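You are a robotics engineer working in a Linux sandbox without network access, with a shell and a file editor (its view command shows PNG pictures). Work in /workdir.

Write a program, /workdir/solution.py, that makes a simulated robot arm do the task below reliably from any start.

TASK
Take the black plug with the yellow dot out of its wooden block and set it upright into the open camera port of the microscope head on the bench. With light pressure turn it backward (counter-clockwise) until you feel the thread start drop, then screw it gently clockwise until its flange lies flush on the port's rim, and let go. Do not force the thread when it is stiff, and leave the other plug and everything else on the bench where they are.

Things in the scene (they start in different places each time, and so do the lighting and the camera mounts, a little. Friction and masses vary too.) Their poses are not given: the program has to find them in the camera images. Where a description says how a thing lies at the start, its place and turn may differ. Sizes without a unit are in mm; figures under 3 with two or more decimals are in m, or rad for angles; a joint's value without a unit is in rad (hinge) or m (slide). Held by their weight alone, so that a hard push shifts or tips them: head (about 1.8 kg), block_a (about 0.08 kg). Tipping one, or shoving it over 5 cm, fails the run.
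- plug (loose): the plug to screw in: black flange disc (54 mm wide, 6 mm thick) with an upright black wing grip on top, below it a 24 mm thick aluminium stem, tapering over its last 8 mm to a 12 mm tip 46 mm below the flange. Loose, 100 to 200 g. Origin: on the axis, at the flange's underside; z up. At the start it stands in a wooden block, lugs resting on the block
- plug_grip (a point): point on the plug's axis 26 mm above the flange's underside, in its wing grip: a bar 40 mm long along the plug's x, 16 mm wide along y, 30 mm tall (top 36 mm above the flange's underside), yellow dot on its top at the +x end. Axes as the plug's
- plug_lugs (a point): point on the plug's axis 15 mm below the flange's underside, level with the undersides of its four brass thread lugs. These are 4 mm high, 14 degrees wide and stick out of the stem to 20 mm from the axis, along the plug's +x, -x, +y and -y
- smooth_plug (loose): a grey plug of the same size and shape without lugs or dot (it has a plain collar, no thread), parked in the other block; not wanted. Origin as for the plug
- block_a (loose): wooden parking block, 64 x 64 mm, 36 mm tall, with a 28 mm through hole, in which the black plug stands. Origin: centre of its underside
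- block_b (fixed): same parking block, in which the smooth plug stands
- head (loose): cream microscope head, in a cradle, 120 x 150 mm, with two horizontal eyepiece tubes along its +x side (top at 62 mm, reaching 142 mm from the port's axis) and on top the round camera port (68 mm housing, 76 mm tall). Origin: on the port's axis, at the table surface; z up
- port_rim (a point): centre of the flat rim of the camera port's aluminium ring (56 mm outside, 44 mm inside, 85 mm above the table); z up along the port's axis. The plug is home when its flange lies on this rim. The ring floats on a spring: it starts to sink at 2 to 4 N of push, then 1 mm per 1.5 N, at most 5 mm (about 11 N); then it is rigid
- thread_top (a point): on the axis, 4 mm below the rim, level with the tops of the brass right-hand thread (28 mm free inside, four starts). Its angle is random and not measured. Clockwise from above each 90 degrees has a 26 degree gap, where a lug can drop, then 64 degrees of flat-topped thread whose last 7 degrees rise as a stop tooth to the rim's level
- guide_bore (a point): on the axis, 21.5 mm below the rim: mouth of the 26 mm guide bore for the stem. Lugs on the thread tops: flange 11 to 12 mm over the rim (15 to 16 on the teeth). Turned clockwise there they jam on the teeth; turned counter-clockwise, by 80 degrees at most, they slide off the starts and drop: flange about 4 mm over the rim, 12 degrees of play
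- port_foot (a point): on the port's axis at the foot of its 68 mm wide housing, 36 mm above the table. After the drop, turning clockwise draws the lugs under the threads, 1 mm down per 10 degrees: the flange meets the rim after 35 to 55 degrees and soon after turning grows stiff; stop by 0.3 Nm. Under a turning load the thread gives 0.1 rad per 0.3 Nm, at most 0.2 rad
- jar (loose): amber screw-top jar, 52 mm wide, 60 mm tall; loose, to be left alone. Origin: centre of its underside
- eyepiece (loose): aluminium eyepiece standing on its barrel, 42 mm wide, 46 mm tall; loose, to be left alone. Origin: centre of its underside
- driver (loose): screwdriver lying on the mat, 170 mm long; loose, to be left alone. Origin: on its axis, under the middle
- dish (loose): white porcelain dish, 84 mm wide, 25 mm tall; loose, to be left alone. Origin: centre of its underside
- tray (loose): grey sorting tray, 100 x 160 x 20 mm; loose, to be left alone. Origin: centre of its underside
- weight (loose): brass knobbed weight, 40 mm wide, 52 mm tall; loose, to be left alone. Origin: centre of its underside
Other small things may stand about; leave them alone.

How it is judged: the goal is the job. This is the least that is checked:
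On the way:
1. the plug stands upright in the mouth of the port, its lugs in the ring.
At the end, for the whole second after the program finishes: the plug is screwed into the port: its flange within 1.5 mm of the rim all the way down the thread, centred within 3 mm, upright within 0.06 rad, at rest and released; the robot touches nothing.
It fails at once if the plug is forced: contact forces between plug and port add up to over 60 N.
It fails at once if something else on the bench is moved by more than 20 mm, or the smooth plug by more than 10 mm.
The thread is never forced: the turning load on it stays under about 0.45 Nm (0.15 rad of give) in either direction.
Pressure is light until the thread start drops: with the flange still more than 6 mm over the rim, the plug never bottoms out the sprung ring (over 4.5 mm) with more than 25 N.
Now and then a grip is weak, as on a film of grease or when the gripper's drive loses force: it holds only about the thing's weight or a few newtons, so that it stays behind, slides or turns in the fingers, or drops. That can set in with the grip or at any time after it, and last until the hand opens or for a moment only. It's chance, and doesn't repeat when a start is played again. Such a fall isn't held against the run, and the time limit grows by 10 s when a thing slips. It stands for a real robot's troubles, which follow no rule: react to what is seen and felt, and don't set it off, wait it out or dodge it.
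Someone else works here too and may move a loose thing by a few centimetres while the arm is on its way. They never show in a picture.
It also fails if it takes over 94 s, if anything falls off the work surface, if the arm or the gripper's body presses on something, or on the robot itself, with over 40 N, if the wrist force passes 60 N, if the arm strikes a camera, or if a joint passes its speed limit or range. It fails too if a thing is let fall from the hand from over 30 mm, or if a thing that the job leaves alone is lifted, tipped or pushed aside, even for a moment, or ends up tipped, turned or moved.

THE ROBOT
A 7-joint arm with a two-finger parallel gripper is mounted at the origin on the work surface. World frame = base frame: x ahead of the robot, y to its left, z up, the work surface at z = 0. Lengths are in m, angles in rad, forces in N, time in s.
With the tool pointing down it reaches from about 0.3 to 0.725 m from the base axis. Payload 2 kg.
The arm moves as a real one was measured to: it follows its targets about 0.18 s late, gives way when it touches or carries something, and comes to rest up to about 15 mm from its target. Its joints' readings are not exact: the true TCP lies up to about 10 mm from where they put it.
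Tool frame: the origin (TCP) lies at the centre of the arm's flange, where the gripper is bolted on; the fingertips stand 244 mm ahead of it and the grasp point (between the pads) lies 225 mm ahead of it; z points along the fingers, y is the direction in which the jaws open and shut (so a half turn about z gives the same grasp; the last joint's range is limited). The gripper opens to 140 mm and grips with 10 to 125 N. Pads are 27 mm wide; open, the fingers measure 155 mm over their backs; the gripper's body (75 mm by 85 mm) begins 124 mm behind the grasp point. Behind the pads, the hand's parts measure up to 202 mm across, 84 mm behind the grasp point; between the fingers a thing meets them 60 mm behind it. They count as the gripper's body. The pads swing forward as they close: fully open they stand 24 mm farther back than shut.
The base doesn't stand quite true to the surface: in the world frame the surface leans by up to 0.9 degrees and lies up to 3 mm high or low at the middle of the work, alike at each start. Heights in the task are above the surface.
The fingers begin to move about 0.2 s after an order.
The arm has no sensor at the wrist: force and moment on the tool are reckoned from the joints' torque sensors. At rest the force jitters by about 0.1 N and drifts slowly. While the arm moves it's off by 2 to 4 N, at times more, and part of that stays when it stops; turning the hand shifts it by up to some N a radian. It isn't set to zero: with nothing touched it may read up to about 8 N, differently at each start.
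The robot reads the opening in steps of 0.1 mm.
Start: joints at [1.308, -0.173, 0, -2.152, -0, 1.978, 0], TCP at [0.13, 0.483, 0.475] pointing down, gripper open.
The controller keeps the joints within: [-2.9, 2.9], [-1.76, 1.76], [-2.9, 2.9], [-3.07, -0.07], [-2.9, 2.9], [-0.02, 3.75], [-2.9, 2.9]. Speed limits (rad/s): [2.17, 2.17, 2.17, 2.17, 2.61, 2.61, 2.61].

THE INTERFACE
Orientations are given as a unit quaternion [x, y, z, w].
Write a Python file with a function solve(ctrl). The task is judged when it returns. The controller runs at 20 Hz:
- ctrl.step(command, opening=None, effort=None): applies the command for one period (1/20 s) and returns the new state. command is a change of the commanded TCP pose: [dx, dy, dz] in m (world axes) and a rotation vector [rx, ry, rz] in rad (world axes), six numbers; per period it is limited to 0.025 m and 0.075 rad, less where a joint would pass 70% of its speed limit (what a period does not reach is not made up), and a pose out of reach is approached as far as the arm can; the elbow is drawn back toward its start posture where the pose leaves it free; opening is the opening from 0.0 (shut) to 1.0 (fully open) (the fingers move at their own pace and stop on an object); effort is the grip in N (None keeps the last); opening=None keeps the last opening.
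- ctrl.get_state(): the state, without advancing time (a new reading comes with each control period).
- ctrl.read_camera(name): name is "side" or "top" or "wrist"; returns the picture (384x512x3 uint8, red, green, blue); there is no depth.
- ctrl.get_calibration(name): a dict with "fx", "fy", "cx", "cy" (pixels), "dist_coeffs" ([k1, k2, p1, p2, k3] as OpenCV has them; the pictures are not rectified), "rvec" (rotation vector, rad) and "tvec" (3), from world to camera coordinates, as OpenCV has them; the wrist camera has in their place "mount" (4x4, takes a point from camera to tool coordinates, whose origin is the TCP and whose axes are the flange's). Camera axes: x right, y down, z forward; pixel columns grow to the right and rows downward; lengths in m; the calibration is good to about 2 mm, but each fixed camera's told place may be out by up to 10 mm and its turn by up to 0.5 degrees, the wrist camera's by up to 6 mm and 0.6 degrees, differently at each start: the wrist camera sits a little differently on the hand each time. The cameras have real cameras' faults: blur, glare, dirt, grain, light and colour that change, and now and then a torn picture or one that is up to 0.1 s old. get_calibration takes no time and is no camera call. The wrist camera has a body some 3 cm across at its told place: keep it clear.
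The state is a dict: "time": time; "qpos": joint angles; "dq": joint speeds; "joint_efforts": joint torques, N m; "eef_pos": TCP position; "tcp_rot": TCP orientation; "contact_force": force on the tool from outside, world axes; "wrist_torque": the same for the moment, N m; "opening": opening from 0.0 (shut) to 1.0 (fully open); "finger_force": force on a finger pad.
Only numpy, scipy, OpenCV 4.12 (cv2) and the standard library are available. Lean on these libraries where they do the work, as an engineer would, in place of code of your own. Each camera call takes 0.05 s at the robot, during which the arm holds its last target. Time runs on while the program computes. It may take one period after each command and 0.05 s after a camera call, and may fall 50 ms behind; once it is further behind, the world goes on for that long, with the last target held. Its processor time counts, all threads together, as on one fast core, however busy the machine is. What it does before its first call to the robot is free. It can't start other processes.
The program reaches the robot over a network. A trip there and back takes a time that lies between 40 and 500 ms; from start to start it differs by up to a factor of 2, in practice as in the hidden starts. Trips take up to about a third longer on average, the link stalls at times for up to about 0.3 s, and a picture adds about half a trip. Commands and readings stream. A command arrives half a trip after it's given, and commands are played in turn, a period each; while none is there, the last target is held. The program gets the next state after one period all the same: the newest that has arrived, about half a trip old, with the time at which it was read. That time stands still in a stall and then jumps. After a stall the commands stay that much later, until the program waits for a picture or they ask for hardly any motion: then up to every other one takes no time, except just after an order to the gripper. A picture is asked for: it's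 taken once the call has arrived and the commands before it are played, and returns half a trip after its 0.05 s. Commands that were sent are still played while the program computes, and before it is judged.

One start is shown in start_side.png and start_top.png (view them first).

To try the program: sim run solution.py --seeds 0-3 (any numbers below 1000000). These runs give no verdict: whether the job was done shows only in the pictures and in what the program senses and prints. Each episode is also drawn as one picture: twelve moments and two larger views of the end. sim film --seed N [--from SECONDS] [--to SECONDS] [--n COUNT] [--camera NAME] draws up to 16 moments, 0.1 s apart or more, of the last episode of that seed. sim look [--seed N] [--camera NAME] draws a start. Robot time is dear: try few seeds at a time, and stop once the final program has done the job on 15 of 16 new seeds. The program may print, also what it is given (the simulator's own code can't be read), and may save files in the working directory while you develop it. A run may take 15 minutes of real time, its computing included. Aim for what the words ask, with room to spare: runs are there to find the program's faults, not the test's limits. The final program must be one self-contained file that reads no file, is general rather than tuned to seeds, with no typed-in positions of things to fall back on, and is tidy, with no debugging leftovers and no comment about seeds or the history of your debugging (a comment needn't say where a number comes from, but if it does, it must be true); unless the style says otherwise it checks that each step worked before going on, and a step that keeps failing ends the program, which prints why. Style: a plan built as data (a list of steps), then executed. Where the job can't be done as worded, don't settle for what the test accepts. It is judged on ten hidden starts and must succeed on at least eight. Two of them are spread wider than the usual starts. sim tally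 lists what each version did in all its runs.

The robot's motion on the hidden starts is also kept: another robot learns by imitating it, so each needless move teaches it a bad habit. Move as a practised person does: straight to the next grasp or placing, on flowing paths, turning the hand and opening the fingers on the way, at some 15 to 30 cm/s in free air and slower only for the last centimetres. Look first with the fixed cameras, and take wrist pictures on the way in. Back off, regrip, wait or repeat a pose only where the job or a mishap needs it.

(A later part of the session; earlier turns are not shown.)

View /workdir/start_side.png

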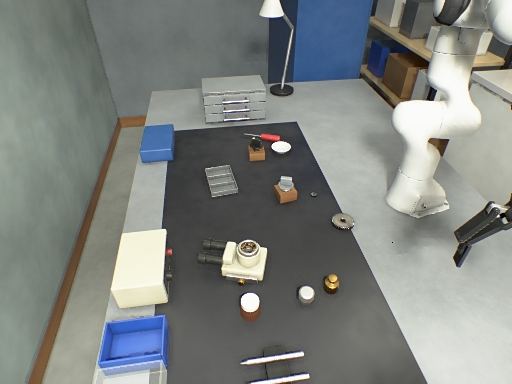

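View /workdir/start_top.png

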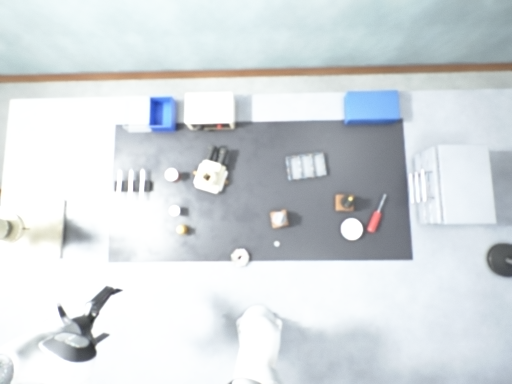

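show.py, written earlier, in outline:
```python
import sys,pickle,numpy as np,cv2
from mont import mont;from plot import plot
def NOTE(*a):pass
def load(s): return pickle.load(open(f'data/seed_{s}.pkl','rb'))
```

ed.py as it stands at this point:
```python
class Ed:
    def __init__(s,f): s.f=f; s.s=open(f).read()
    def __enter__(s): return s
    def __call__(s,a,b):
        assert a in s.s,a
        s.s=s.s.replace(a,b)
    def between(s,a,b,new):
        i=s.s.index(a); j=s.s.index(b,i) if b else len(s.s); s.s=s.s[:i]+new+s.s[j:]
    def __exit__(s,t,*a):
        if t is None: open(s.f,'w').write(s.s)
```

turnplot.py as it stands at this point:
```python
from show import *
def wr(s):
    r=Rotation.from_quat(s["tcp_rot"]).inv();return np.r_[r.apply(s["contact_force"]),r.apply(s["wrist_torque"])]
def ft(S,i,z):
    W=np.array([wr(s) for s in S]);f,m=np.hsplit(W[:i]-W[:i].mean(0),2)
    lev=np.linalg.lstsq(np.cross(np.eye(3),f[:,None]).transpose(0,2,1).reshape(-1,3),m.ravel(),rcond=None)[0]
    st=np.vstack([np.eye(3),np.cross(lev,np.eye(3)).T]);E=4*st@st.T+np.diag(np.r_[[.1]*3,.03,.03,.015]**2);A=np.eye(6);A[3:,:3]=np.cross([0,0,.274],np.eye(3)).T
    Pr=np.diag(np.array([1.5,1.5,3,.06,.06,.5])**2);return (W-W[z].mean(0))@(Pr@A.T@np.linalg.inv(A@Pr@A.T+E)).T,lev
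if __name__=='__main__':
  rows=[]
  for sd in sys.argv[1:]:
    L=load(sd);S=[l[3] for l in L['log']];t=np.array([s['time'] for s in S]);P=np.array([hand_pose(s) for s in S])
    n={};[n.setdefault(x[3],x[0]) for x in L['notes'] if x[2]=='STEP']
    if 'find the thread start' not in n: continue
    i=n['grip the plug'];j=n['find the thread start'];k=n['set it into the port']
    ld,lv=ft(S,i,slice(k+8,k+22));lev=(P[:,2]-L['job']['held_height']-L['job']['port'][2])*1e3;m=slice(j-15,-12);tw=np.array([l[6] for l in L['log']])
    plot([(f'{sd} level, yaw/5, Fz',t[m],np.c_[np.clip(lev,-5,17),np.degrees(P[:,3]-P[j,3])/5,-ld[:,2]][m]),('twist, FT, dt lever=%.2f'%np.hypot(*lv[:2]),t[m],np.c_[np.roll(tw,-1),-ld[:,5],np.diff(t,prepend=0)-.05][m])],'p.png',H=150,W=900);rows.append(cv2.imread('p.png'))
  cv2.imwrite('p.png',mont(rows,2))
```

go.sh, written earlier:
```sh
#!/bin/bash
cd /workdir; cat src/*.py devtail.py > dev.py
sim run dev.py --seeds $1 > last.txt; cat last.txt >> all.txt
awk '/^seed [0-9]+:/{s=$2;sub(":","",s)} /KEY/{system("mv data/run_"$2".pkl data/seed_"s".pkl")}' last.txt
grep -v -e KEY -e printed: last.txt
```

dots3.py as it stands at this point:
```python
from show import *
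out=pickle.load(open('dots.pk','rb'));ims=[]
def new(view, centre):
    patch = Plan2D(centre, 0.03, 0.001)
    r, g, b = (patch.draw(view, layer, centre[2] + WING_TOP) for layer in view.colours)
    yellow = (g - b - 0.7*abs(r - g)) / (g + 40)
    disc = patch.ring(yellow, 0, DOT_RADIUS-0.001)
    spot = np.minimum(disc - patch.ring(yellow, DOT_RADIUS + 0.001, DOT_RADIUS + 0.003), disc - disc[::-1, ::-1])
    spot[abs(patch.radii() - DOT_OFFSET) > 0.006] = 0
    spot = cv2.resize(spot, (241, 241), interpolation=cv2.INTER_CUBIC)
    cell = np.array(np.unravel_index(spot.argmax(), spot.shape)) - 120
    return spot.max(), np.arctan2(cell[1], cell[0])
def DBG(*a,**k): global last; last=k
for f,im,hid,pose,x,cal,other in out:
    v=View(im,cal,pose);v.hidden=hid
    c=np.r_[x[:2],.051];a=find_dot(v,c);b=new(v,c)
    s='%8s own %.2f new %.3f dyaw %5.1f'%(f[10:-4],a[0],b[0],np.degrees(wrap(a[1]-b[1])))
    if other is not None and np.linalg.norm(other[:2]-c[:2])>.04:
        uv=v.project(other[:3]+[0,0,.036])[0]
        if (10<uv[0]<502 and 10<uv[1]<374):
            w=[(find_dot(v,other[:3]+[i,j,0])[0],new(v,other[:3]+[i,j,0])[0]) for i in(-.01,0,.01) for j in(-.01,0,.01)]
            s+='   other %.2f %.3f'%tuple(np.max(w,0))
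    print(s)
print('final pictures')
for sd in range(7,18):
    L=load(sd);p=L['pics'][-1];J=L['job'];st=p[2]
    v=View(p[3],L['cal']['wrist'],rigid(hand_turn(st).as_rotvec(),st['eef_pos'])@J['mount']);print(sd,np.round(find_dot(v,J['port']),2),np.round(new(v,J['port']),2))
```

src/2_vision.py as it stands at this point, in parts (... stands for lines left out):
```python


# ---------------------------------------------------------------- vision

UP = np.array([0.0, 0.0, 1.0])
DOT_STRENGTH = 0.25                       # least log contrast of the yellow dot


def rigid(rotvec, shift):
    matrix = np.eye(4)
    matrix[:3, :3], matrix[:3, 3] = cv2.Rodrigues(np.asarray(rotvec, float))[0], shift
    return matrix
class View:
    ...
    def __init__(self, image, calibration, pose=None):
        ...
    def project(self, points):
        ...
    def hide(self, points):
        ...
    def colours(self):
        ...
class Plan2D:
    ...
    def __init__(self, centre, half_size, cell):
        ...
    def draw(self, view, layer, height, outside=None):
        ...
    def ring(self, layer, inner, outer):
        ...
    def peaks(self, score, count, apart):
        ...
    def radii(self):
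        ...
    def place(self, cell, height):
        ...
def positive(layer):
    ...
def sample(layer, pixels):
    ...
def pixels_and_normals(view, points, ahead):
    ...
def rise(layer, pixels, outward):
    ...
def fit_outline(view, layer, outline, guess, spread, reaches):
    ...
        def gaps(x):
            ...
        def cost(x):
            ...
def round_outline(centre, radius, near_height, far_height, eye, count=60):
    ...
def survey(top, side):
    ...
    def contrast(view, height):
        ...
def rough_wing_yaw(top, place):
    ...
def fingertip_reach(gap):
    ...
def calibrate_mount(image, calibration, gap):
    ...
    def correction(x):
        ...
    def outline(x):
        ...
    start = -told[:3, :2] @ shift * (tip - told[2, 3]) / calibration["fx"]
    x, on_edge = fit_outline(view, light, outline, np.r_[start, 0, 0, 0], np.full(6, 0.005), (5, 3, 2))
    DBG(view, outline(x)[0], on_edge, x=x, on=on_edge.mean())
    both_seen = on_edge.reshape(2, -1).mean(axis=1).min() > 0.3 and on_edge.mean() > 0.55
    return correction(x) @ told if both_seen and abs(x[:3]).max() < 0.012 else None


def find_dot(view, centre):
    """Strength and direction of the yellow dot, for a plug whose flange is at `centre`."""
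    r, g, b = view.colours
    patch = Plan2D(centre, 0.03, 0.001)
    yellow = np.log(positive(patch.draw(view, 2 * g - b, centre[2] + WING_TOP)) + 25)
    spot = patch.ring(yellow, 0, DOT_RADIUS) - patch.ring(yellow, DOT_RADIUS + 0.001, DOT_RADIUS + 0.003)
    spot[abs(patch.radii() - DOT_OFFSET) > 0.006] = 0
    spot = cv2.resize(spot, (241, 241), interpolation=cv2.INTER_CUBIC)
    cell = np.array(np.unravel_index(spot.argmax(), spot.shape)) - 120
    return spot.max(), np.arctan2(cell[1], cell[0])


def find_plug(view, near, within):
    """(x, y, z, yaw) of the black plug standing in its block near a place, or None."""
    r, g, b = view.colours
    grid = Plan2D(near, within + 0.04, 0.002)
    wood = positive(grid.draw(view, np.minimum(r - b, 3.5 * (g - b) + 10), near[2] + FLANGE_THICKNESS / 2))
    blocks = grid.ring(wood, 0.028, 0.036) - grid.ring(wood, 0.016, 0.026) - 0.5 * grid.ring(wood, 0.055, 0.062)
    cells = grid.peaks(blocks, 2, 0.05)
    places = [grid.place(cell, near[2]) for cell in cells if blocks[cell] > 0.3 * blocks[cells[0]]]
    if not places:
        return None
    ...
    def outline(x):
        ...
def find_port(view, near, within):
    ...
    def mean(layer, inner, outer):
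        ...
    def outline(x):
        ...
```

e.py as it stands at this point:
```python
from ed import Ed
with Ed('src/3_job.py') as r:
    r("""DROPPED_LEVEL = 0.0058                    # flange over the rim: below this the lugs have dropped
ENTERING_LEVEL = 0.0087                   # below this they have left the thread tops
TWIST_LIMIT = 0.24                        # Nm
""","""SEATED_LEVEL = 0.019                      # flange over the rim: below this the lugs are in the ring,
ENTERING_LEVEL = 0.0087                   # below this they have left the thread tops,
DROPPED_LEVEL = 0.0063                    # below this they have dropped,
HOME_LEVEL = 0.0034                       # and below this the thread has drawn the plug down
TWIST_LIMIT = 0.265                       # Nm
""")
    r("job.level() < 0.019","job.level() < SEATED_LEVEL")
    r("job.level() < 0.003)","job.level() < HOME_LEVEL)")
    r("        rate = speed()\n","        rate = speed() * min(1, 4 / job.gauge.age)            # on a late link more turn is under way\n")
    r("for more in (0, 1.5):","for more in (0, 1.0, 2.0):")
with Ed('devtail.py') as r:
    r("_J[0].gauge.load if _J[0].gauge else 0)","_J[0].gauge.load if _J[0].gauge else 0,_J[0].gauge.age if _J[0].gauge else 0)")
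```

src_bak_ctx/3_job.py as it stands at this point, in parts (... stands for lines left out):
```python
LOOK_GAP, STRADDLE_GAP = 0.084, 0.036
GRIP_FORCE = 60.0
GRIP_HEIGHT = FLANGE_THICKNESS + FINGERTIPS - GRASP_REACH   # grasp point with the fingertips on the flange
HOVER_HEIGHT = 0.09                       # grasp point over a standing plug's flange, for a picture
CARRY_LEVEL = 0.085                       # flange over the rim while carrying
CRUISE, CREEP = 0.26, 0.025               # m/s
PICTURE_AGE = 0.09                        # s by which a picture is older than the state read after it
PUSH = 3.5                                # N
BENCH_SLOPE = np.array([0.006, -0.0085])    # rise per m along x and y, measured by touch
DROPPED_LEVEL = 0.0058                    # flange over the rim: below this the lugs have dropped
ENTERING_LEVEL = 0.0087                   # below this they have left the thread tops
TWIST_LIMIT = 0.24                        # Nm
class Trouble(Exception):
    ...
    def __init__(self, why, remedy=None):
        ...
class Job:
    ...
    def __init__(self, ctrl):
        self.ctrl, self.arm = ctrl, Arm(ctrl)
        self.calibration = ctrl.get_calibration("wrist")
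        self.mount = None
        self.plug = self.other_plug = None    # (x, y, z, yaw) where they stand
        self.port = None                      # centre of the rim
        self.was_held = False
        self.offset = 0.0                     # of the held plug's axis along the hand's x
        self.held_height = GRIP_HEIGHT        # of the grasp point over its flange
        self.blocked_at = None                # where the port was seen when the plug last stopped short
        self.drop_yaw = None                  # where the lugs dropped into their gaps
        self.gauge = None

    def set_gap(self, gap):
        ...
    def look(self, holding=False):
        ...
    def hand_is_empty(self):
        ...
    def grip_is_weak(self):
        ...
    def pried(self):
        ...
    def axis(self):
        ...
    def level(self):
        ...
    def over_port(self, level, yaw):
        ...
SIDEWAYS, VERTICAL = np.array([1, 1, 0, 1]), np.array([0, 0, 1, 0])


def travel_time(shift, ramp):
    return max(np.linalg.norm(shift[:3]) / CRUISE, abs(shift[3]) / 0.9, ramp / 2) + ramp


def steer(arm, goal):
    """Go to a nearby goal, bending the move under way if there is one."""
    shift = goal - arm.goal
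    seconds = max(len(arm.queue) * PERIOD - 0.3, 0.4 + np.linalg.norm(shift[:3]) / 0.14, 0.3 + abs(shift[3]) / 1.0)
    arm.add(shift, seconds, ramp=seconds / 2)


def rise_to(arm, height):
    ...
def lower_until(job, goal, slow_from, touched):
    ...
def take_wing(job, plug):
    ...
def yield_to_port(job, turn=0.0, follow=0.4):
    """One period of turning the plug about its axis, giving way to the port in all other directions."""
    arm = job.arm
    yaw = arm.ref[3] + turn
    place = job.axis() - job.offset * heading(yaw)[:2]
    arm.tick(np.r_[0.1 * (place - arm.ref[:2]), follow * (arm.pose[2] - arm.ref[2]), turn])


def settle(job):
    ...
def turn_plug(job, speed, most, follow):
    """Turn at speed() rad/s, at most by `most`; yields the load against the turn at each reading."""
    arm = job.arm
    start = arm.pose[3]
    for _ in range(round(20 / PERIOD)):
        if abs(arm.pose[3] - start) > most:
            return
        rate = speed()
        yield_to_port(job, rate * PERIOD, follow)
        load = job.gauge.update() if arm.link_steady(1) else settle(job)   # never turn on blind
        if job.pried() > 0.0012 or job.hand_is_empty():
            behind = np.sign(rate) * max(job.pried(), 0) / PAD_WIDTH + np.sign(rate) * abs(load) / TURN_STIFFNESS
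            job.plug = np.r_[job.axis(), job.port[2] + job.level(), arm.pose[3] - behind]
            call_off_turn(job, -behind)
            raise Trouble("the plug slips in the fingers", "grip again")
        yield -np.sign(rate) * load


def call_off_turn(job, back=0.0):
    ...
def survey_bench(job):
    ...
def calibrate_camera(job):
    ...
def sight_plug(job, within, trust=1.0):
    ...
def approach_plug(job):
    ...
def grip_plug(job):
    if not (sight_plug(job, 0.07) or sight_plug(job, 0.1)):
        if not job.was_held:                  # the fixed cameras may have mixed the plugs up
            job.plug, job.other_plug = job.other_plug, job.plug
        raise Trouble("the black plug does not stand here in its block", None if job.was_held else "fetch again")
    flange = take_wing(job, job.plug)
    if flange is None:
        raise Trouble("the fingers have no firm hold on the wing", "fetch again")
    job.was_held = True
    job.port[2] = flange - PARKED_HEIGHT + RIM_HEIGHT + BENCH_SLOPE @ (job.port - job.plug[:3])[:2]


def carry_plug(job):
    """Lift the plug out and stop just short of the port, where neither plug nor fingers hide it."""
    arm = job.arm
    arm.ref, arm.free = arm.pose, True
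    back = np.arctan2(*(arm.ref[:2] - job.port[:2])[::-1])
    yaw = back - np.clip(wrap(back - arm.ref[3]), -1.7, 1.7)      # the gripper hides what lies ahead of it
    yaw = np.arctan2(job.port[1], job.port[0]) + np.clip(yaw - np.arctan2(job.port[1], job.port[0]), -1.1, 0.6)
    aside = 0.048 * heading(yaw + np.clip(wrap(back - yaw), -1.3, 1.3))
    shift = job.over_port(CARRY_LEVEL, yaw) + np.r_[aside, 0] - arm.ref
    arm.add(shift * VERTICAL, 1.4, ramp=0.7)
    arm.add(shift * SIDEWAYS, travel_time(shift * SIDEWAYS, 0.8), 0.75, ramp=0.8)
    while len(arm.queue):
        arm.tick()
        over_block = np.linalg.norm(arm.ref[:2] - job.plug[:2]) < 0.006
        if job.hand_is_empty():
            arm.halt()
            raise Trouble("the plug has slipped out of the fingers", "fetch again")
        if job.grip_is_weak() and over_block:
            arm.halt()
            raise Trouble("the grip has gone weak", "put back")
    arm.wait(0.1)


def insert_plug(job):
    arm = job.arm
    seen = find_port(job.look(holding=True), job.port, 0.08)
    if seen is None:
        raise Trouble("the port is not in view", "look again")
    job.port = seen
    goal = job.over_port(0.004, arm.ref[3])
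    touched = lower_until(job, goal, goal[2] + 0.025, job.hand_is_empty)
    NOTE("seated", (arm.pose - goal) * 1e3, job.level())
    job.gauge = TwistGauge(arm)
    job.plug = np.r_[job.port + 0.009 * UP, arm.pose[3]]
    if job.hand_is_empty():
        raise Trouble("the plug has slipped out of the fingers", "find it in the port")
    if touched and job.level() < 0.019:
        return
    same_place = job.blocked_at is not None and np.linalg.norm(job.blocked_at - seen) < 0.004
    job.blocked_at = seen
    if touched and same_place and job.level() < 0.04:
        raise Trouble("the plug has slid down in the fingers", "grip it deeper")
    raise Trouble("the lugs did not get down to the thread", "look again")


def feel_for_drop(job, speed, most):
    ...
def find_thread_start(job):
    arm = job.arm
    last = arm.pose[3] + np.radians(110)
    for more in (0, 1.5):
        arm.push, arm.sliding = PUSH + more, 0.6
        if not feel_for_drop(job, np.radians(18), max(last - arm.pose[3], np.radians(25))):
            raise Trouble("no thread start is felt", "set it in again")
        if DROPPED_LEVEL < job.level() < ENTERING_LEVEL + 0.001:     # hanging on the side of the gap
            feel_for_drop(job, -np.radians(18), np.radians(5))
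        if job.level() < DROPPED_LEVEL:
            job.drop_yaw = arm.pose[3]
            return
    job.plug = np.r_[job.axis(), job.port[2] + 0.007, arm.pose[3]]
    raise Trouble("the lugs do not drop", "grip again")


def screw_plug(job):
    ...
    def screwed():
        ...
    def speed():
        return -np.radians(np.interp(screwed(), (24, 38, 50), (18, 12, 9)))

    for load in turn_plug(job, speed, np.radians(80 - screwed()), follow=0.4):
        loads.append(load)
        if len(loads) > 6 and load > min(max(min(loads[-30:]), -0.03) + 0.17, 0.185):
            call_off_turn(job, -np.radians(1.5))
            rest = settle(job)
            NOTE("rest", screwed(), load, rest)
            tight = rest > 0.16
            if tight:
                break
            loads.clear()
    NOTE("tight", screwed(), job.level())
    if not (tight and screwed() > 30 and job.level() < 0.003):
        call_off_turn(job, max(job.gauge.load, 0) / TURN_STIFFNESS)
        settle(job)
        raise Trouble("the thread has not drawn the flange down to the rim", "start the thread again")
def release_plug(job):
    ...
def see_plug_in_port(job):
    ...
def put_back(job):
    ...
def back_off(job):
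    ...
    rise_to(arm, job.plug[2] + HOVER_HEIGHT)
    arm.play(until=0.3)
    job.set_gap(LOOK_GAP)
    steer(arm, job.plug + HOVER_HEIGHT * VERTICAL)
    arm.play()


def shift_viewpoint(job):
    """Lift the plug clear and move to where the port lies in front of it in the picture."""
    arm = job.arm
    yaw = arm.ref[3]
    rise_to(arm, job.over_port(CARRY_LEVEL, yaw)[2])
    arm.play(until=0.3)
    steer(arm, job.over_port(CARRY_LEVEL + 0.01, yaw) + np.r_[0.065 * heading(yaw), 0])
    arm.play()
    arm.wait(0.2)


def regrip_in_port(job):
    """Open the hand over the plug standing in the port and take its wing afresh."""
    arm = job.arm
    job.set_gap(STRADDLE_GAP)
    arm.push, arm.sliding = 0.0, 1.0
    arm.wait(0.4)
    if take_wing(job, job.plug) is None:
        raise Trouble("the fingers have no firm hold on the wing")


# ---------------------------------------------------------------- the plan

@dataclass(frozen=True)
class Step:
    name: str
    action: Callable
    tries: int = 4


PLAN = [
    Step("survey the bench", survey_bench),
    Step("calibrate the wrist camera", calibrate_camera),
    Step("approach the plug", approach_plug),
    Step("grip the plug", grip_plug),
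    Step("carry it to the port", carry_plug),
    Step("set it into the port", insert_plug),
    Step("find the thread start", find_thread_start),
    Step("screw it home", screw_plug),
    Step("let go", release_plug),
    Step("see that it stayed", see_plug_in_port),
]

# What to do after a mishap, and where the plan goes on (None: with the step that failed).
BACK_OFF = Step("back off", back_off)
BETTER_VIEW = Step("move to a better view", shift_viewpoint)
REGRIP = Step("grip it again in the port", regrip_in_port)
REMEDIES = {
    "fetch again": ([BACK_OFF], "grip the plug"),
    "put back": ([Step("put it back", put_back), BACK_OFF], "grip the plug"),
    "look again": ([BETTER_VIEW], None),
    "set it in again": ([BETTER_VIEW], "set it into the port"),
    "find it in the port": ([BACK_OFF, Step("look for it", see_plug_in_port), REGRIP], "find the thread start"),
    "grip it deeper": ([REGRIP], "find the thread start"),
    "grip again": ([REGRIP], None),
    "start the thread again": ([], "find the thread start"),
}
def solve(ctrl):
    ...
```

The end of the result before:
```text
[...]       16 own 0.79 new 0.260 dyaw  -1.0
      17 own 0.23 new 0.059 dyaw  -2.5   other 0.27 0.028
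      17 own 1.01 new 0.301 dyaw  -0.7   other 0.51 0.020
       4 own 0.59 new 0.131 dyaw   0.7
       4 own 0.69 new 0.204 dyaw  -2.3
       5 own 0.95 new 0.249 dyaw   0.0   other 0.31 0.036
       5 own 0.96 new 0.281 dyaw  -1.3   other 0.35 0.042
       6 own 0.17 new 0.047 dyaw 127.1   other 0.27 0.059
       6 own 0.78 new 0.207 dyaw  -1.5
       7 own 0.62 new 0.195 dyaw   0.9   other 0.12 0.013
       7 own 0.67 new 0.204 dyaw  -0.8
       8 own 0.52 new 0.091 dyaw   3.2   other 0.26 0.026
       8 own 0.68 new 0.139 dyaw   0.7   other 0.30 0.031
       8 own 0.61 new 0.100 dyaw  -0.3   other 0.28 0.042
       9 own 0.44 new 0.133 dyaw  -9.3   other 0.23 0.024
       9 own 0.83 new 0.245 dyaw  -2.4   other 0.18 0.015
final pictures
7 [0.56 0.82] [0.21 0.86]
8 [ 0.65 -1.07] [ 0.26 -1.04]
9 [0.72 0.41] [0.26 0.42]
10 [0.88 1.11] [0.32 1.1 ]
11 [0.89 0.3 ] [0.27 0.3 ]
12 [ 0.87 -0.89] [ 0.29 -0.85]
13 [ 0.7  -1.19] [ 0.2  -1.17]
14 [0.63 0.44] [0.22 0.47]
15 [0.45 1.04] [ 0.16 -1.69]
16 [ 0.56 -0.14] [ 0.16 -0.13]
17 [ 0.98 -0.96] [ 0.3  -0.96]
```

```bash
cd /workdir; cat > dots4.py <<'E'
from show import *
out=pickle.load(open('dots.pk','rb'));ims=[]
for f,im,hid,pose,x,cal,other in out:
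    v=View(im,cal,pose)
    c=np.r_[x[:2],.087];tint=np.median(im[::6, ::6].reshape(-1, 3), axis=0)
    def at(p):
        u=v.project(p)[0].round().astype(int);return im[u[1]-2:u[1]+3,u[0]-2:u[0]+3].reshape(-1,3).mean(0).round()
    print(f[10:-4],'tint',tint,'dot',at(c+.012*heading(x[3])),'wing',at(c-.005*heading(x[3])),'max',np.percentile(im.reshape(-1,3),99.5,axis=0))
    if '15' in f: ims.append(im[...,::-1])
cv2.imwrite('m.png',mont(ims[1:4:2],2))
E
python3 dots4.py
```

View /workdir/m.png

```text
0 tint [192. 189. 190.] dot [255. 255. 241.] wing [191. 191. 184.] max [255. 255. 255.]
0 tint [189.  187.5 189. ] dot [255. 255. 194.] wing [181. 182. 176.] max [255. 255. 255.]
10 tint [99. 97. 99.] dot [255. 252. 141.] wing [99. 98. 98.] max [255. 255. 255.]
10 tint [113. 111. 114.] dot [230. 207. 110.] wing [99. 98. 97.] max [255. 255. 255.]
11 tint [118. 119. 122.] dot [255. 254. 197.] wing [148. 150. 147.] max [255. 255. 255.]
11 tint [128. 129. 132.] dot [255. 255. 211.] wing [151. 153. 148.] max [255. 255. 255.]
12 tint [87. 87. 92.] dot [254. 240. 131.] wing [101. 102. 104.] max [198. 204. 207.]
12 tint [78. 78. 82.] dot [245. 224. 124.] wing [93. 94. 95.] max [238. 229. 231.]
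13 tint [121. 120. 124.] dot [255. 249. 152.] wing [130. 130. 130.] max [255. 255. 255.]
13 tint [122. 121. 125.] dot [250. 231. 134.] wing [132. 132. 132.] max [255. 255. 255.]
14 tint [124. 122. 128.] dot [255. 255. 216.] wing [168. 166. 168.] max [255. 255. 255.]
14 tint [121. 119. 125.] dot [255. 254. 195.] wing [146. 141. 146.] max [255. 255. 255.]
15 tint [137. 144. 165.] dot [255. 255. 251.] wing [181. 189. 209.] max [255. 255. 255.]
15 tint [140. 147. 169.] dot [168. 174. 191.] wing [200. 201. 204.] max [255. 255. 255.]
15 tint [131. 138. 159.] dot [255. 255. 239.] wing [166. 171. 184.] max [255. 255. 255.]
15 tint [115. 120. 135.] dot [155. 174. 196.] wing [140. 157. 178.] max [253. 254. 255.]
15 tint [117. 122. 136.] dot [182. 204. 225.] wing [140. 156. 177.] max [253. 254. 255.]
16 tint [118. 117. 123.] dot [255. 255. 209.] wing [154. 153. 156.] max [255. 255. 255.]
16 tint [114.  113.5 120. ] dot [255. 251. 166.] wing [119. 118. 120.] max [255. 255. 255.]
17 tint [96. 88. 78.] dot [123. 103.  70.] wing [76. 70. 60.] max [255.    255.    252.965]
17 tint [98. 89. 80.] dot [254. 233. 114.] wing [76. 70. 60.] max [255. 254. 249.]
4 tint [129. 130. 131.] dot [255. 255. 193.] wing [160. 161. 157.] max [255. 255. 254.]
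4 tint [126. 127. 128.] dot [255. 255. 182.] wing [148. 150. 145.] max [255. 255. 254.]
5 tint [87. 84. 86.] dot [253. 235. 125.] wing [79. 77. 76.] max [246. 243. 241.]
5 tint [91. 88. 90.] dot [191. 163.  82.] wing [93. 90. 89.] max [247. 244. 243.]
6 tint [117. 117. 122.] dot [149. 149. 152.] wing [124. 106. 103.] max [255. 255. 255.]
6 tint [114. 114. 119.] dot [255. 254. 182.] wing [140. 139. 143.] max [255. 255. 255.]
7 tint [100. 111. 123.] dot [255. 252. 176.] wing [118. 131. 140.] max [253. 255. 255.]
7 tint [103. 114. 126.] dot [254. 252. 181.] wing [117. 130. 139.] max [255. 255. 255.]
8 tint [132. 129. 135.] dot [255. 255. 211.] wing [152. 150. 151.] max [255. 255. 255.]
8 tint [126. 124. 130.] dot [255. 255. 206.] wing [149. 146. 147.] max [255. 252. 253.]
8 tint [131.  128.  134.5] dot [255. 255. 218.] wing [150. 147. 148.] max [255. 254. 254.]
9 tint [130. 129. 133.] dot [237. 228. 187.] wing [120. 118. 120.] max [255. 255. 255.]
9 tint [115. 113. 116.] dot [248. 224. 134.] wing [125. 124. 125.] max [255. 255. 255.]
```

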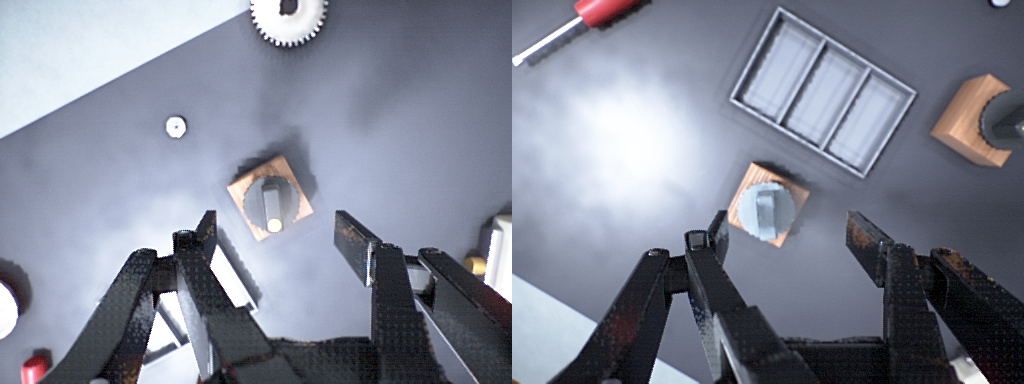

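```bash
cd /workdir; cat > newdot.py <<'E'
def new(view, centre, k=2, wb=0.5, rin=0.004, rout=0.0072):
    r, g, b = view.colours
    patch = Plan2D(centre, 0.03, 0.001)
    yellow = patch.draw(view, g + wb * (g - b), centre[2] + WING_TOP)
    def shifted(radius, angle):
        return cv2.warpAffine(yellow, np.c_[np.eye(2), radius / patch.cell * heading(angle)[:2]], yellow.shape[::-1], borderMode=cv2.BORDER_REPLICATE)
    steps = [shifted(rin, a) - shifted(rout, a) for a in np.radians(np.arange(0, 360, 30.))]
    spot = np.sort(steps, axis=0)[:k+3].mean(0) if k<0 else np.sort(steps, axis=0)[k:k+3].mean(0)
    spot[abs(patch.radii() - DOT_OFFSET) > 0.005] = 0
    spot = cv2.resize(spot, (241, 241), interpolation=cv2.INTER_CUBIC)
    cell = np.array(np.unravel_index(spot.argmax(), spot.shape)) - 120
    return spot.max(), np.arctan2(cell[1], cell[0])
E
cat > dots3.py <<'E'
from show import *
out=pickle.load(open('dots.pk','rb'));ims=[]
exec(open('newdot.py').read())
V=[dict(k=0),dict(k=2),dict(k=4),dict(k=2,wb=1),dict(k=2,wb=0),dict(k=2,rin=.003,rout=.0075)]
for f,im,hid,pose,x,cal,other in out:
    v=View(im,cal,pose);v.hidden=hid
    c=np.r_[x[:2],.051];a=find_dot(v,c);b=[new(v,c,**k) for k in V]
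    s='%4s own %.2f new %s dyaw %6.1f'%(f[10:-4],a[0],' '.join('%4d'%q[0] for q in b),np.degrees(wrap(a[1]-b[1][1])))
    if other is not None and np.linalg.norm(other[:2]-c[:2])>.04:
        uv=v.project(other[:3]+[0,0,.036])[0]
        if (10<uv[0]<502 and 10<uv[1]<374):
            w=[[new(v,other[:3]+[i,j,0],**k)[0] for k in V] for i in(-.01,0,.01) for j in(-.01,0,.01)]
            s+='   other '+' '.join('%4d'%q for q in np.max(w,0))
    print(s)
print('final pictures')
for sd in range(7,18):
    L=load(sd);p=L['pics'][-1];J=L['job'];st=p[2]
    v=View(p[3],L['cal']['wrist'],rigid(hand_turn(st).as_rotvec(),st['eef_pos'])@J['mount']);print(sd,np.round(find_dot(v,J['port']),2),np.round(new(v,J['port']),2))
E
python3 dots3.py
```

```text
   0 own 0.35 new   58   62   73   61   64   71 dyaw   -3.6
   0 own 0.57 new   93   94  106  107   82  100 dyaw    0.1
  10 own 0.89 new  152  159  164  193  124  181 dyaw   -1.8   other   10   13   31   12   13   17
  10 own 0.91 new  136  140  143  173  105  156 dyaw    0.8   other   13   17   33   16   18   22
  11 own 0.58 new   55   91  115  107   75  130 dyaw    1.8   other   16   18   33   19   17   25
  11 own 0.68 new  112  126  144  141  111  133 dyaw   -0.2   other   18   23   37   21   29   41
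  12 own 1.03 new  156  165  172  202  128  195 dyaw    1.7   other   24   31   71   32   30   42
  12 own 1.09 new  161  176  186  215  138  198 dyaw   -0.9   other   16   11   36   11   12   16
  13 own 0.73 new  127  139  143  168  110  159 dyaw    3.7   other   14   12   52   12   12   19
  13 own 0.87 new  141  150  158  185  114  168 dyaw    1.7   other   17   12   48   12   12   18
  14 own 0.51 new   85   89   93   98   79   97 dyaw    4.3   other   11   15   23   15   15   19
  14 own 0.66 new  110  120  128  143   97  129 dyaw    1.4
  15 own 0.35 new   19   22   44   21   25   28 dyaw   -5.3
  15 own 0.20 new   26   29   41   28   31   30 dyaw -170.5
  15 own 0.23 new   36   44   49   46   43   46 dyaw    0.7
  15 own 0.23 new   13   29   36   29   28   43 dyaw    0.5
  15 own 0.28 new   22   40   52   43   38   50 dyaw    3.6
  16 own 0.41 new   48   70   89   80   60   79 dyaw    5.8
  16 own 0.79 new  122  144  152  175  114  158 dyaw    0.0
  17 own 0.23 new   11   18   28   19   18   32 dyaw  178.3   other   13   24   42   21   27   31
  17 own 1.01 new  160  166  172  201  130  192 dyaw    0.0   other   21   28   62   29   27   45
   4 own 0.59 new   95  106  125  123   89  119 dyaw   -2.3
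   4 own 0.69 new  114  130  135  153  107  138 dyaw   -1.6
   5 own 0.95 new  149  152  156  185  120  187 dyaw    0.0   other    8    8   25   14    7   13
   5 own 0.96 new  112  120  130  149   90  140 dyaw    0.0   other   13   16   40   22   10   24
   6 own 0.17 new    7   10   12   13    7   11 dyaw -128.4   other   12   15   31   15   15   21
   6 own 0.78 new  130  143  158  168  118  154 dyaw    0.6
   7 own 0.62 new   80  106  119  128   82  119 dyaw    0.9   other    7    4   11    5    3    6
   7 own 0.67 new   96  117  126  140   94  127 dyaw   -1.7
   8 own 0.52 new   92   94  104  105   83  105 dyaw    3.1   other   20   20   52   21   18   32
   8 own 0.68 new  115  129  138  148  110  135 dyaw   -0.3   other   20   23   57   24   22   34
   8 own 0.61 new  102  112  122  123  101  119 dyaw    2.7   other   20   20   55   21   19   28
   9 own 0.44 new   33   46   71   51   42   76 dyaw   -1.3   other   12   20   40   20   20   23
   9 own 0.83 new  125  134  145  164  104  158 dyaw    0.0   other   12   18   38   18   17   22
final pictures
7 [0.56 0.82] [104.69   0.83]
8 [ 0.65 -1.07] [104.88  -1.07]
9 [0.72 0.41] [132.39   0.42]
10 [0.88 1.11] [159.07   1.07]
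11 [0.89 0.3 ] [168.2    0.32]
12 [ 0.87 -0.89] [161.1   -0.87]
13 [ 0.7  -1.19] [143.38  -1.2 ]
14 [0.63 0.44] [114.22   0.53]
15 [0.45 1.04] [40.3   2.66]
16 [ 0.56 -0.14] [98.15 -0.13]
17 [ 0.98 -0.96] [172.34  -0.94]
```

```bash
cd /workdir; sed -i 's/r, g, b = view.colours/r, g, b = cv2.split(cv2.GaussianBlur(np.float32(view.image),(0,0),sg))/; s/rout=0.0072)/rout=0.0072, sg=0.6)/' newdot.py
sed -i 's/^V=.*/V=[dict(k=0),dict(k=1),dict(k=2),dict(k=1,wb=1),dict(k=1,wb=2),dict(k=1,rin=.0035,rout=.0068),dict(k=1,rin=.004,rout=.0065)]/' dots3.py; python3 dots3.py
python3 - <<'E'
from show import *
out=[o for o in pickle.load(open('dots.pk','rb')) if '15' in o[0]];ims=[]
for f,im,hid,pose,x,cal,other in out:
    v=View(im,cal,pose);p=Plan2D(np.r_[x[:2],0],.03,.0002);d=p.draw(v,im,.087)[...,::-1].copy()
    cv2.circle(d,(150,150),60,(255,0,255));ims.append(d)
cv2.imwrite('m.png',mont(ims,5))
E
```

View /workdir/m.png

```text
   0 own 0.35 new   63   64   67   63   63   46   34 dyaw   -2.4
   0 own 0.57 new  100  102  102  115  140   98   84 dyaw    0.1
  10 own 0.89 new  163  168  170  203  274  163  138 dyaw   -1.8   other   11    9   12    9   12    9    6
  10 own 0.91 new  141  145  147  178  246  156  135 dyaw    0.8   other   14   10   16   10   12   12    9
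  11 own 0.58 new   52   71   97   87  121  100   71 dyaw   -0.4   other   16   14   17   16   21   15   12
  11 own 0.68 new  124  130  139  146  179  119  100 dyaw   -0.3   other   19   15   24   15   22   17   12
  12 own 1.03 new  159  165  169  201  273  155  129 dyaw    1.7   other   25   23   30   23   22   23   19
  12 own 1.09 new  166  173  181  210  285  184  159 dyaw   -0.9   other   16   12   10   12   12   12   10
  13 own 0.73 new  138  147  152  177  236  144  123 dyaw    2.5   other   15   12   11   12   13   12    9
  13 own 0.87 new  148  151  156  187  257  162  140 dyaw    1.1   other   17   15   12   15   16   15   12
  14 own 0.51 new  101  104  105  117  146   90   72 dyaw    4.3   other   12   10   15   11   12   11    8
  14 own 0.66 new  124  132  136  158  208  126  107 dyaw    1.4
  15 own 0.35 new   40   48   54   51   57   36   29 dyaw   -3.6
  15 own 0.20 new   71   74   75   85  107   68   56 dyaw -172.1
  15 own 0.23 new   79   89   90  102  128   79   66 dyaw    0.7
  15 own 0.23 new   12   22   27   21   18   26   18 dyaw    3.3
  15 own 0.28 new   21   31   38   32   34   29   23 dyaw   -3.8
  16 own 0.41 new   64   76   86   88  117   63   49 dyaw    5.1
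  16 own 0.79 new  139  158  164  190  258  154  130 dyaw    0.0
  17 own 0.23 new   10   13   18   15   17   21   13 dyaw -173.9   other   14   17   28   16   16   18   14
  17 own 1.01 new  175  178  180  219  300  185  160 dyaw    0.0   other   23   17   27   18   20   20   14
   4 own 0.59 new   99  106  113  124  160   88   70 dyaw   -0.8
   4 own 0.69 new  124  136  142  159  206  137  116 dyaw   -1.6
   5 own 0.95 new  153  156  158  188  253  150  121 dyaw    0.1   other    8    7    8   10   23    7    6
   5 own 0.96 new  117  121  125  150  210  131  114 dyaw   -1.3   other   13   11   17   15   32   12    8
   6 own 0.17 new    8    9   10   12   15   10    9 dyaw -128.4   other   12   10   16   10   16   10    8
   6 own 0.78 new  147  154  160  182  237  145  123 dyaw    1.7
   7 own 0.62 new  109  122  133  150  206  112   92 dyaw    0.0   other    8    5    4    5    5    5    4
   7 own 0.67 new  132  143  151  173  233  138  121 dyaw   -1.7
   8 own 0.52 new  106  108  110  123  152   90   71 dyaw    2.8   other   21   14   18   15   16   16   12
   8 own 0.68 new  133  139  148  161  202  129  111 dyaw    1.2   other   21   17   23   17   19   20   15
   8 own 0.61 new  119  124  129  139  169  111   93 dyaw    1.5   other   22   17   21   18   19   18   14
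   9 own 0.44 new   31   36   46   44   61   50   32 dyaw   -4.8   other   12   10   20   10   16   11    8
   9 own 0.83 new  129  135  140  166  227  146  123 dyaw    0.3   other   12   11   16   11   12   13   10
final pictures
7 [0.56 0.82] [139.99   0.85]
8 [ 0.65 -1.07] [115.68  -1.07]
9 [0.72 0.41] [137.     0.44]
10 [0.88 1.11] [174.67   1.08]
11 [0.89 0.3 ] [180.19   0.32]
12 [ 0.87 -0.89] [175.67  -0.86]
13 [ 0.7  -1.19] [160.44  -1.2 ]
14 [0.63 0.44] [134.69   0.52]
15 [0.45 1.04] [41.03  2.64]
16 [ 0.56 -0.14] [118.37  -0.13]
17 [ 0.98 -0.96] [194.13  -0.94]
```

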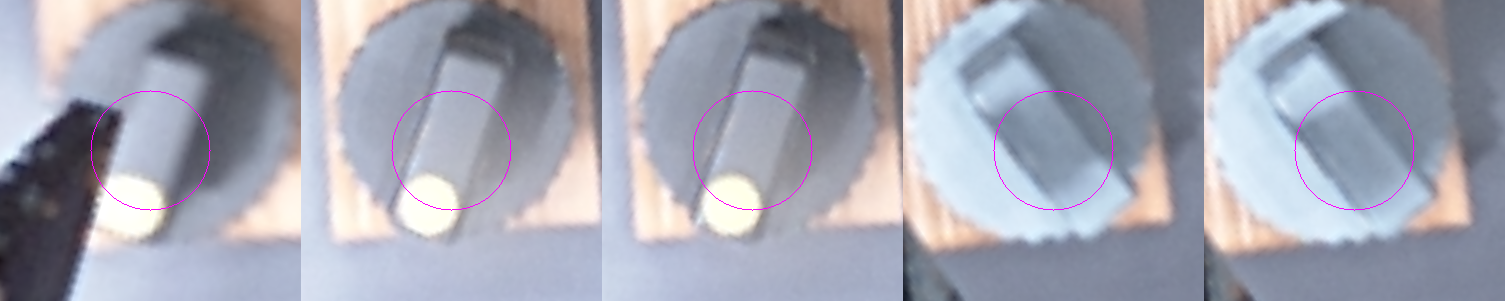

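```bash
cd /workdir; cat > e.py <<'E'
from ed import Ed
with Ed('src/2_vision.py') as r:
    r("DOT_STRENGTH = 0.25                       # least log contrast of the yellow dot","DOT_STRENGTH = 58                         # least step in brightness and yellowness at the dot's edge")
    r.between("def find_dot","    spot = cv2.resize",'''def find_dot(view, centre):
    """Strength and direction of the yellow dot, for a plug whose flange is at `centre`.

    Glare can bleach the dot, so it is told from a patch of light by having an edge all round.
    """
    patch = Plan2D(centre, 0.03, 0.001)
    r, g, b = cv2.split(cv2.GaussianBlur(np.float32(view.image), (0, 0), 0.6))
    yellow = patch.draw(view, g + 1.5 * (g - b), centre[2] + WING_TOP)

    def shifted(shift):
        return cv2.warpAffine(yellow, np.c_[np.eye(2), shift[:2] / patch.cell], yellow.shape[::-1])

    steps = [shifted((DOT_RADIUS - 0.0015) * ray) - shifted((DOT_RADIUS + 0.0017) * ray)
             for ray in heading(np.radians(np.arange(0, 360, 30)))]
    spot = np.sort(steps, axis=0)[1:4].mean(axis=0)
    spot[abs(patch.radii() - DOT_OFFSET) > 0.0055] = 0
''')
with Ed('src/3_job.py') as r:
    r("        self.was_held = False\n","        self.was_held = False\n        self.misses = 0                       # looks that did not show the black plug\n")
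    r.between("        if not job.was_held:    ","    flange = take_wing(job, job.plug)",'''        job.misses += 1
        if job.was_held or job.misses % 2:
            raise Trouble("the black plug is not to be seen in its block", "look from aside")
        job.plug, job.other_plug = job.other_plug, job.plug   # the fixed cameras may have mixed them up
        raise Trouble("the black plug does not stand here", "fetch again")
''')
    r('''def shift_viewpoint(job):''','''def step_aside(job):
    """Go to where the plug's place is seen from another angle, clear of the fingers and of glare."""
    turn = job.plug[3] + (0.6 if job.misses % 2 else -0.6)
    steer(job.arm, job.plug + (HOVER_HEIGHT + 0.02) * VERTICAL + np.r_[0.06 * heading(turn), 0])
    job.arm.play()


def shift_viewpoint(job):''')
    r('''    yaw = arm.ref[3]
    rise_to(arm, job.over_port''','''    yaw = working_yaw(job, arm.ref[3])
    rise_to(arm, job.over_port''')
    r('''    yaw = np.arctan2(job.port[1], job.port[0]) + np.clip(yaw - np.arctan2(job.port[1], job.port[0]), -1.1, 0.6)
''','''    yaw = working_yaw(job, yaw)
''')
    r('''def steer(arm, goal):''','''def working_yaw(job, yaw):
    """The nearest yaw over the port that leaves the last joint room for both turns."""
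    outward = np.arctan2(job.port[1], job.port[0])
    return outward + np.clip(yaw - outward, -1.1, 0.6)


def steer(arm, goal):''')
    r('''    "put back": (''','''    "look from aside": ([Step("step aside", step_aside)], None),
    "put back": (''')
E
python3 e.py; python3 turnplot.py 12 17 16 14
```

View /workdir/p.png

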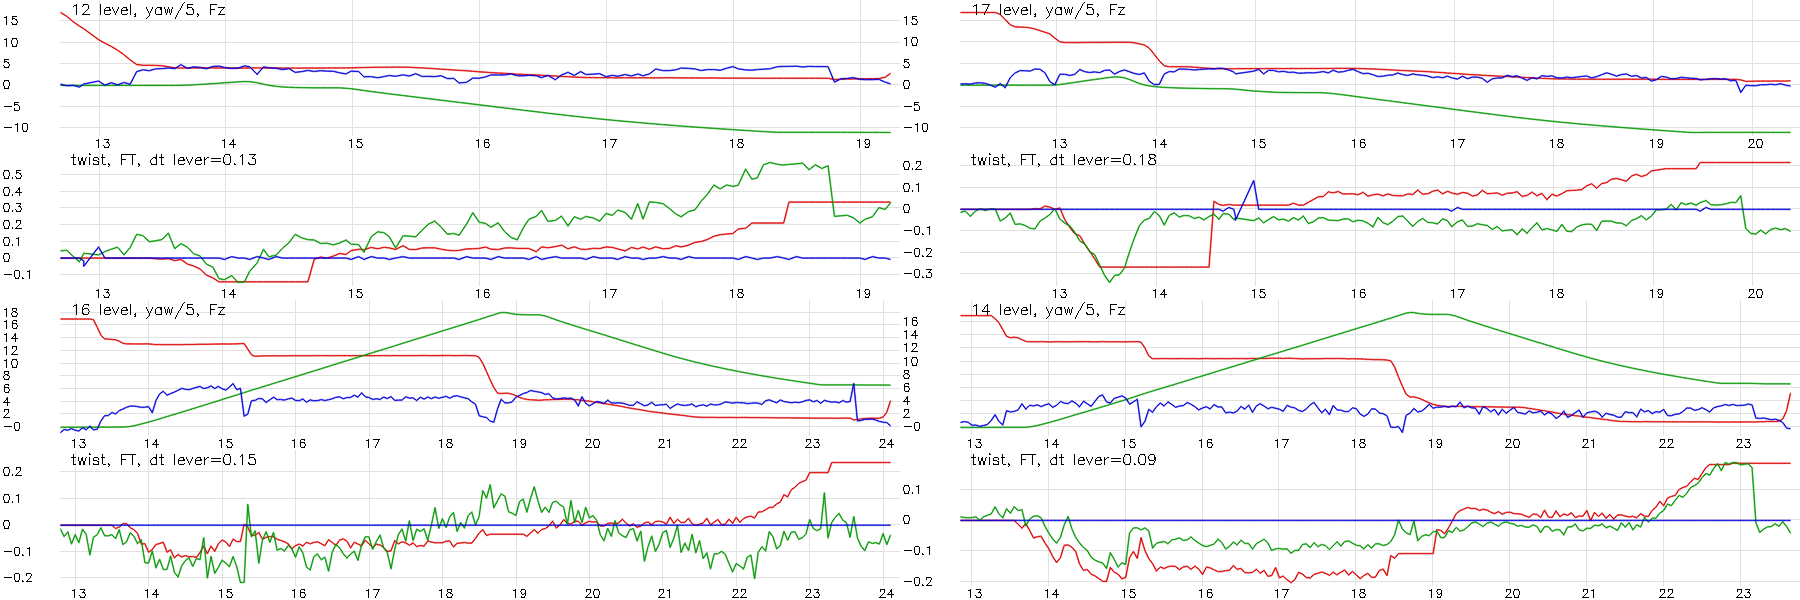

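```bash
cd /workdir; ./go.sh 15 | grep -v -e peaks -e survey -e drawn
cat > inj1.py <<'E'
_n=Counter()
_fp=find_plug
def find_plug(*a):
    _n['plug']+=1
    return None if _n['plug'] in (2,3) else _fp(*a)
_fo=find_port
def find_port(*a):
    _n['port']+=1
    r=_fo(*a)
    if _n['port']==1: return None
    if _n['port']==2: return r+[0.012,0,0]
    return r
_ff=feel_for_drop
def feel_for_drop(job,*a):
    _n['f']+=1
    return False if _n['f']==1 else _ff(job,*a)
E
cat > inj2.py <<'E'
_n=Counter()
_lu=lower_until
def lower_until(job,goal,slow,touched):
    _n['l']+=1
    r=_lu(job,goal,slow,touched)
    return r
_ip=insert_plug
def _ins(job):
    _ip(job); _n['i']+=1
    if _n['i']==1: raise Trouble('INJECTED','find it in the port')
_ts=find_thread_start
def _fts(job):
    _ts(job); _n['t']+=1
    if _n['t']==1:
        job.plug=np.r_[job.axis(),job.port[2]+job.level(),job.arm.pose[3]]
        raise Trouble('INJECTED','grip again')
_sp=screw_plug
def _scr(job):
    _sp(job); _n['s']+=1
    if _n['s']==1:
        call_off_turn(job, max(job.gauge.load, 0) / TURN_STIFFNESS); settle(job)
        raise Trouble('INJECTED','start the thread again')
PLAN[5]=Step(PLAN[5].name,_ins);PLAN[6]=Step(PLAN[6].name,_fts);PLAN[7]=Step(PLAN[7].name,_scr)
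E
cat > goi.sh <<'E'
#!/bin/bash
cd /workdir; cat src/*.py devtail.py $2 > dev_inject.py
sim run dev_inject.py --seeds $1 > last.txt; cat last.txt >> all.txt
awk '/^seed [0-9]+:/{s=$2;sub(":","",s)} /KEY/{system("mv data/run_"$2".pkl data/seed_"s".pkl")}' last.txt
grep -v -e KEY -e printed: last.txt
E
chmod +x goi.sh; ./goi.sh 18 inj1.py; ./goi.sh 19 inj2.py
```

```text
seed 15: ran (22.4 s)
    0.02 STEP calibrate the wrist camera
        {'x': [0.0005, -0.0054, 0.0054, 0.0, 0.0001, -0.0006], 'on': 1.0}
    0.59 STEP approach the plug
        {'x': [0.4415, -0.0189, 0.0256, -0.3687], 'dot': 53.4022, 'on': 0.6}
    4.52 STEP grip the plug
        {'x': [0.4402, -0.0162, 0.0258, -0.3883], 'dot': 90.2566, 'on': 0.8167}
    6.38 touch [ 1.0752  0.3132  0.0472 -4.1144]
    7.13 grip [ 1.7756  1.7495  1.2498 -4.8756] -0.001 0.0138 59.8767
    7.13 STEP carry it to the port
    9.78 STEP set it into the port
        {'x': [0.6338, 0.2261, 0.0224], 'score': [0.0368, 0.004], 'on': 0.75}
    12.40 seated [-0.1888  0.6785  7.492  -2.1174] 0.0115
    12.40 STEP find the thread start
    15.10 event 12.5024 0.0075 0.0604 1.0
    15.60 pressed 0.0044 -0.0513
    15.60 STEP screw it home
    19.50 rest 52.9721 0.1854 0.2388
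    19.50 tight 52.9721 0.0016
    19.50 STEP let go
    20.90 STEP see that it stayed
    20.90 dot 112.0747 6.023
    the plug is screwed home
1 run
seed 18: ran (23.87 s, 0.05 s of it while the program computed)
  peaks (forces smoothed over 0.04 s; joint_speed as a share of its limit): {'wrist_N': 9.21, 'joint_speed': 0.51}; upsets: ['head was moved 35 mm at 13.1 s']
    0.00 STEP survey the bench
    0.03 survey [ 0.436 -0.3    0.051  0.   ] [0.656 0.248 0.085]
    0.03 STEP calibrate the wrist camera
        {'x': [-0.0034, 0.0006, 0.0047, -0.001, 0.0002, -0.0012], 'on': 1.0}
    0.62 STEP approach the plug
        {'x': [0.4417, -0.3087, 0.027, -0.0651], 'dot': 183.6659, 'on': 0.6833}
    5.64 STEP grip the plug
    grip the plug: the black plug is not to be seen in its block
    5.64 STEP step aside
    6.73 STEP grip the plug
        {'x': [0.4401, -0.3094, 0.0269, -0.0867], 'dot': 207.3191, 'on': 0.85}
    9.15 touch [ 1.183  -0.2854  2.2892 -4.27  ]
    9.85 grip [ 1.8695 -0.3511  3.5132 -5.9118] -0.0019 0.0138 60.0394
    9.85 STEP carry it to the port
    13.65 STEP set it into the port
        {'x': [0.6896, 0.2643, 0.0229], 'score': [0.0077, 0.0006], 'on': 0.85}
    set it into the port: the port is not in view
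    13.65 STEP move to a better view
    15.12 STEP set it into the port
        {'x': [0.6898, 0.264, 0.0225], 'score': [0.0469, 0.0031], 'on': 0.9833}
    16.59 seated [ 0.5401  1.2357 38.6041 -2.5711] 0.0426
    set it into the port: the lugs did not get down to the thread
    16.59 STEP move to a better view
    18.09 STEP set it into the port
        {'x': [0.6888, 0.2638, 0.0226], 'score': [0.0131, 0.005], 'on': 1.0}
    19.87 seated [-20.6444   3.4689  38.428    2.1467] 0.0424
    set it into the port: the lugs did not get down to the thread
    19.87 STEP move to a better view
    21.52 STEP set it into the port
        {'x': [0.6886, 0.2636, 0.0225], 'score': [0.012, 0.001], 'on': 0.9833}
    22.53 seated [ 9.3946  4.234  83.0405  0.4411] 0.087
    set it into the port: the lugs did not get down to the thread
    giving up: 'set it into the port' failed 4 times
seed 18 drawn, picture: /workdir/pics/film_49_18.png
1 run
seed 19: ran (39.33 s, 0.05 s of it while the program computed)
  peaks (forces smoothed over 0.04 s; joint_speed as a share of its limit): {'wrist_N': 7.59, 'joint_speed': 0.25}
    0.00 STEP survey the bench
    0.03 survey [ 0.544  -0.232   0.051  -0.3805] [0.452 0.2   0.085]
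    0.03 STEP calibrate the wrist camera
        {'x': [-0.0005, -0.0023, 0.0011, -0.0017, 0.0003, -0.0133], 'on': 1.0}
    0.61 STEP approach the plug
        {'x': [0.5409, -0.2459, 0.0265, 2.8306], 'dot': 22.646, 'on': 0.6833}
    5.39 STEP grip the plug
        {'x': [0.5401, -0.2463, 0.0267, -0.501], 'dot': 195.0525, 'on': 0.85}
    7.13 touch [ 1.3046  0.7036  2.2377 -3.255 ]
    7.83 grip [ 2.278   1.5063  3.4456 -2.6915] -0.0013 0.0137 60.0859
    7.83 STEP carry it to the port
    11.03 STEP set it into the port
        {'x': [0.4479, 0.1983, 0.0224], 'score': [0.1225, 0.0068], 'on': 0.9833}
    13.57 seated [ 0.1306  0.6475  7.6778 -3.9863] 0.0117
    set it into the port: INJECTED
    13.57 STEP back off
    14.88 STEP look for it
    14.88 dot 143.6011 -3.2921
    14.88 STEP grip it again in the port
    16.97 touch [ 0.2826  0.6821  2.3935 -3.9369]
    17.67 grip [ 1.1263  2.0754  3.1151 -2.3011] 0.0002 0.0137 60.5423
    17.67 STEP find the thread start
    19.32 event -7.7394 0.0086 0.0408 1.0
    20.02 pressed 0.0065 0.0087
    20.62 event -13.0691 0.0062 0.024 0.0
    20.92 pressed 0.006 0.0163
    find the thread start: INJECTED
    20.92 STEP grip it again in the port
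    21.82 touch [-0.7232 -0.2001 -1.2676  0.7186]
    22.52 grip [ 0.4002  0.3975 -0.4403 -1.7196] -0.0003 0.0137 60.2353
    22.52 STEP find the thread start
    23.71 event -4.0674 0.0055 0.1615 0.0
    24.47 pressed 0.0055 0.0423
    24.47 STEP screw it home
    28.42 rest 53.3178 0.1902 0.2048
    28.42 tight 53.3178 0.0024
    screw it home: INJECTED
    29.01 STEP find the thread start
    32.92 event -15.3237 0.0025 0.1453 0.0
    33.67 pressed 0.0029 0.019
    33.67 STEP screw it home
    36.52 rest 42.1435 0.1876 0.206
    36.52 tight 42.1435 0.0024
    36.52 STEP let go
    37.87 STEP see that it stayed
    37.87 dot 212.2368 4.5858
    the plug is screwed home
seed 19 drawn, picture: /workdir/pics/film_50_19.png
1 run
```

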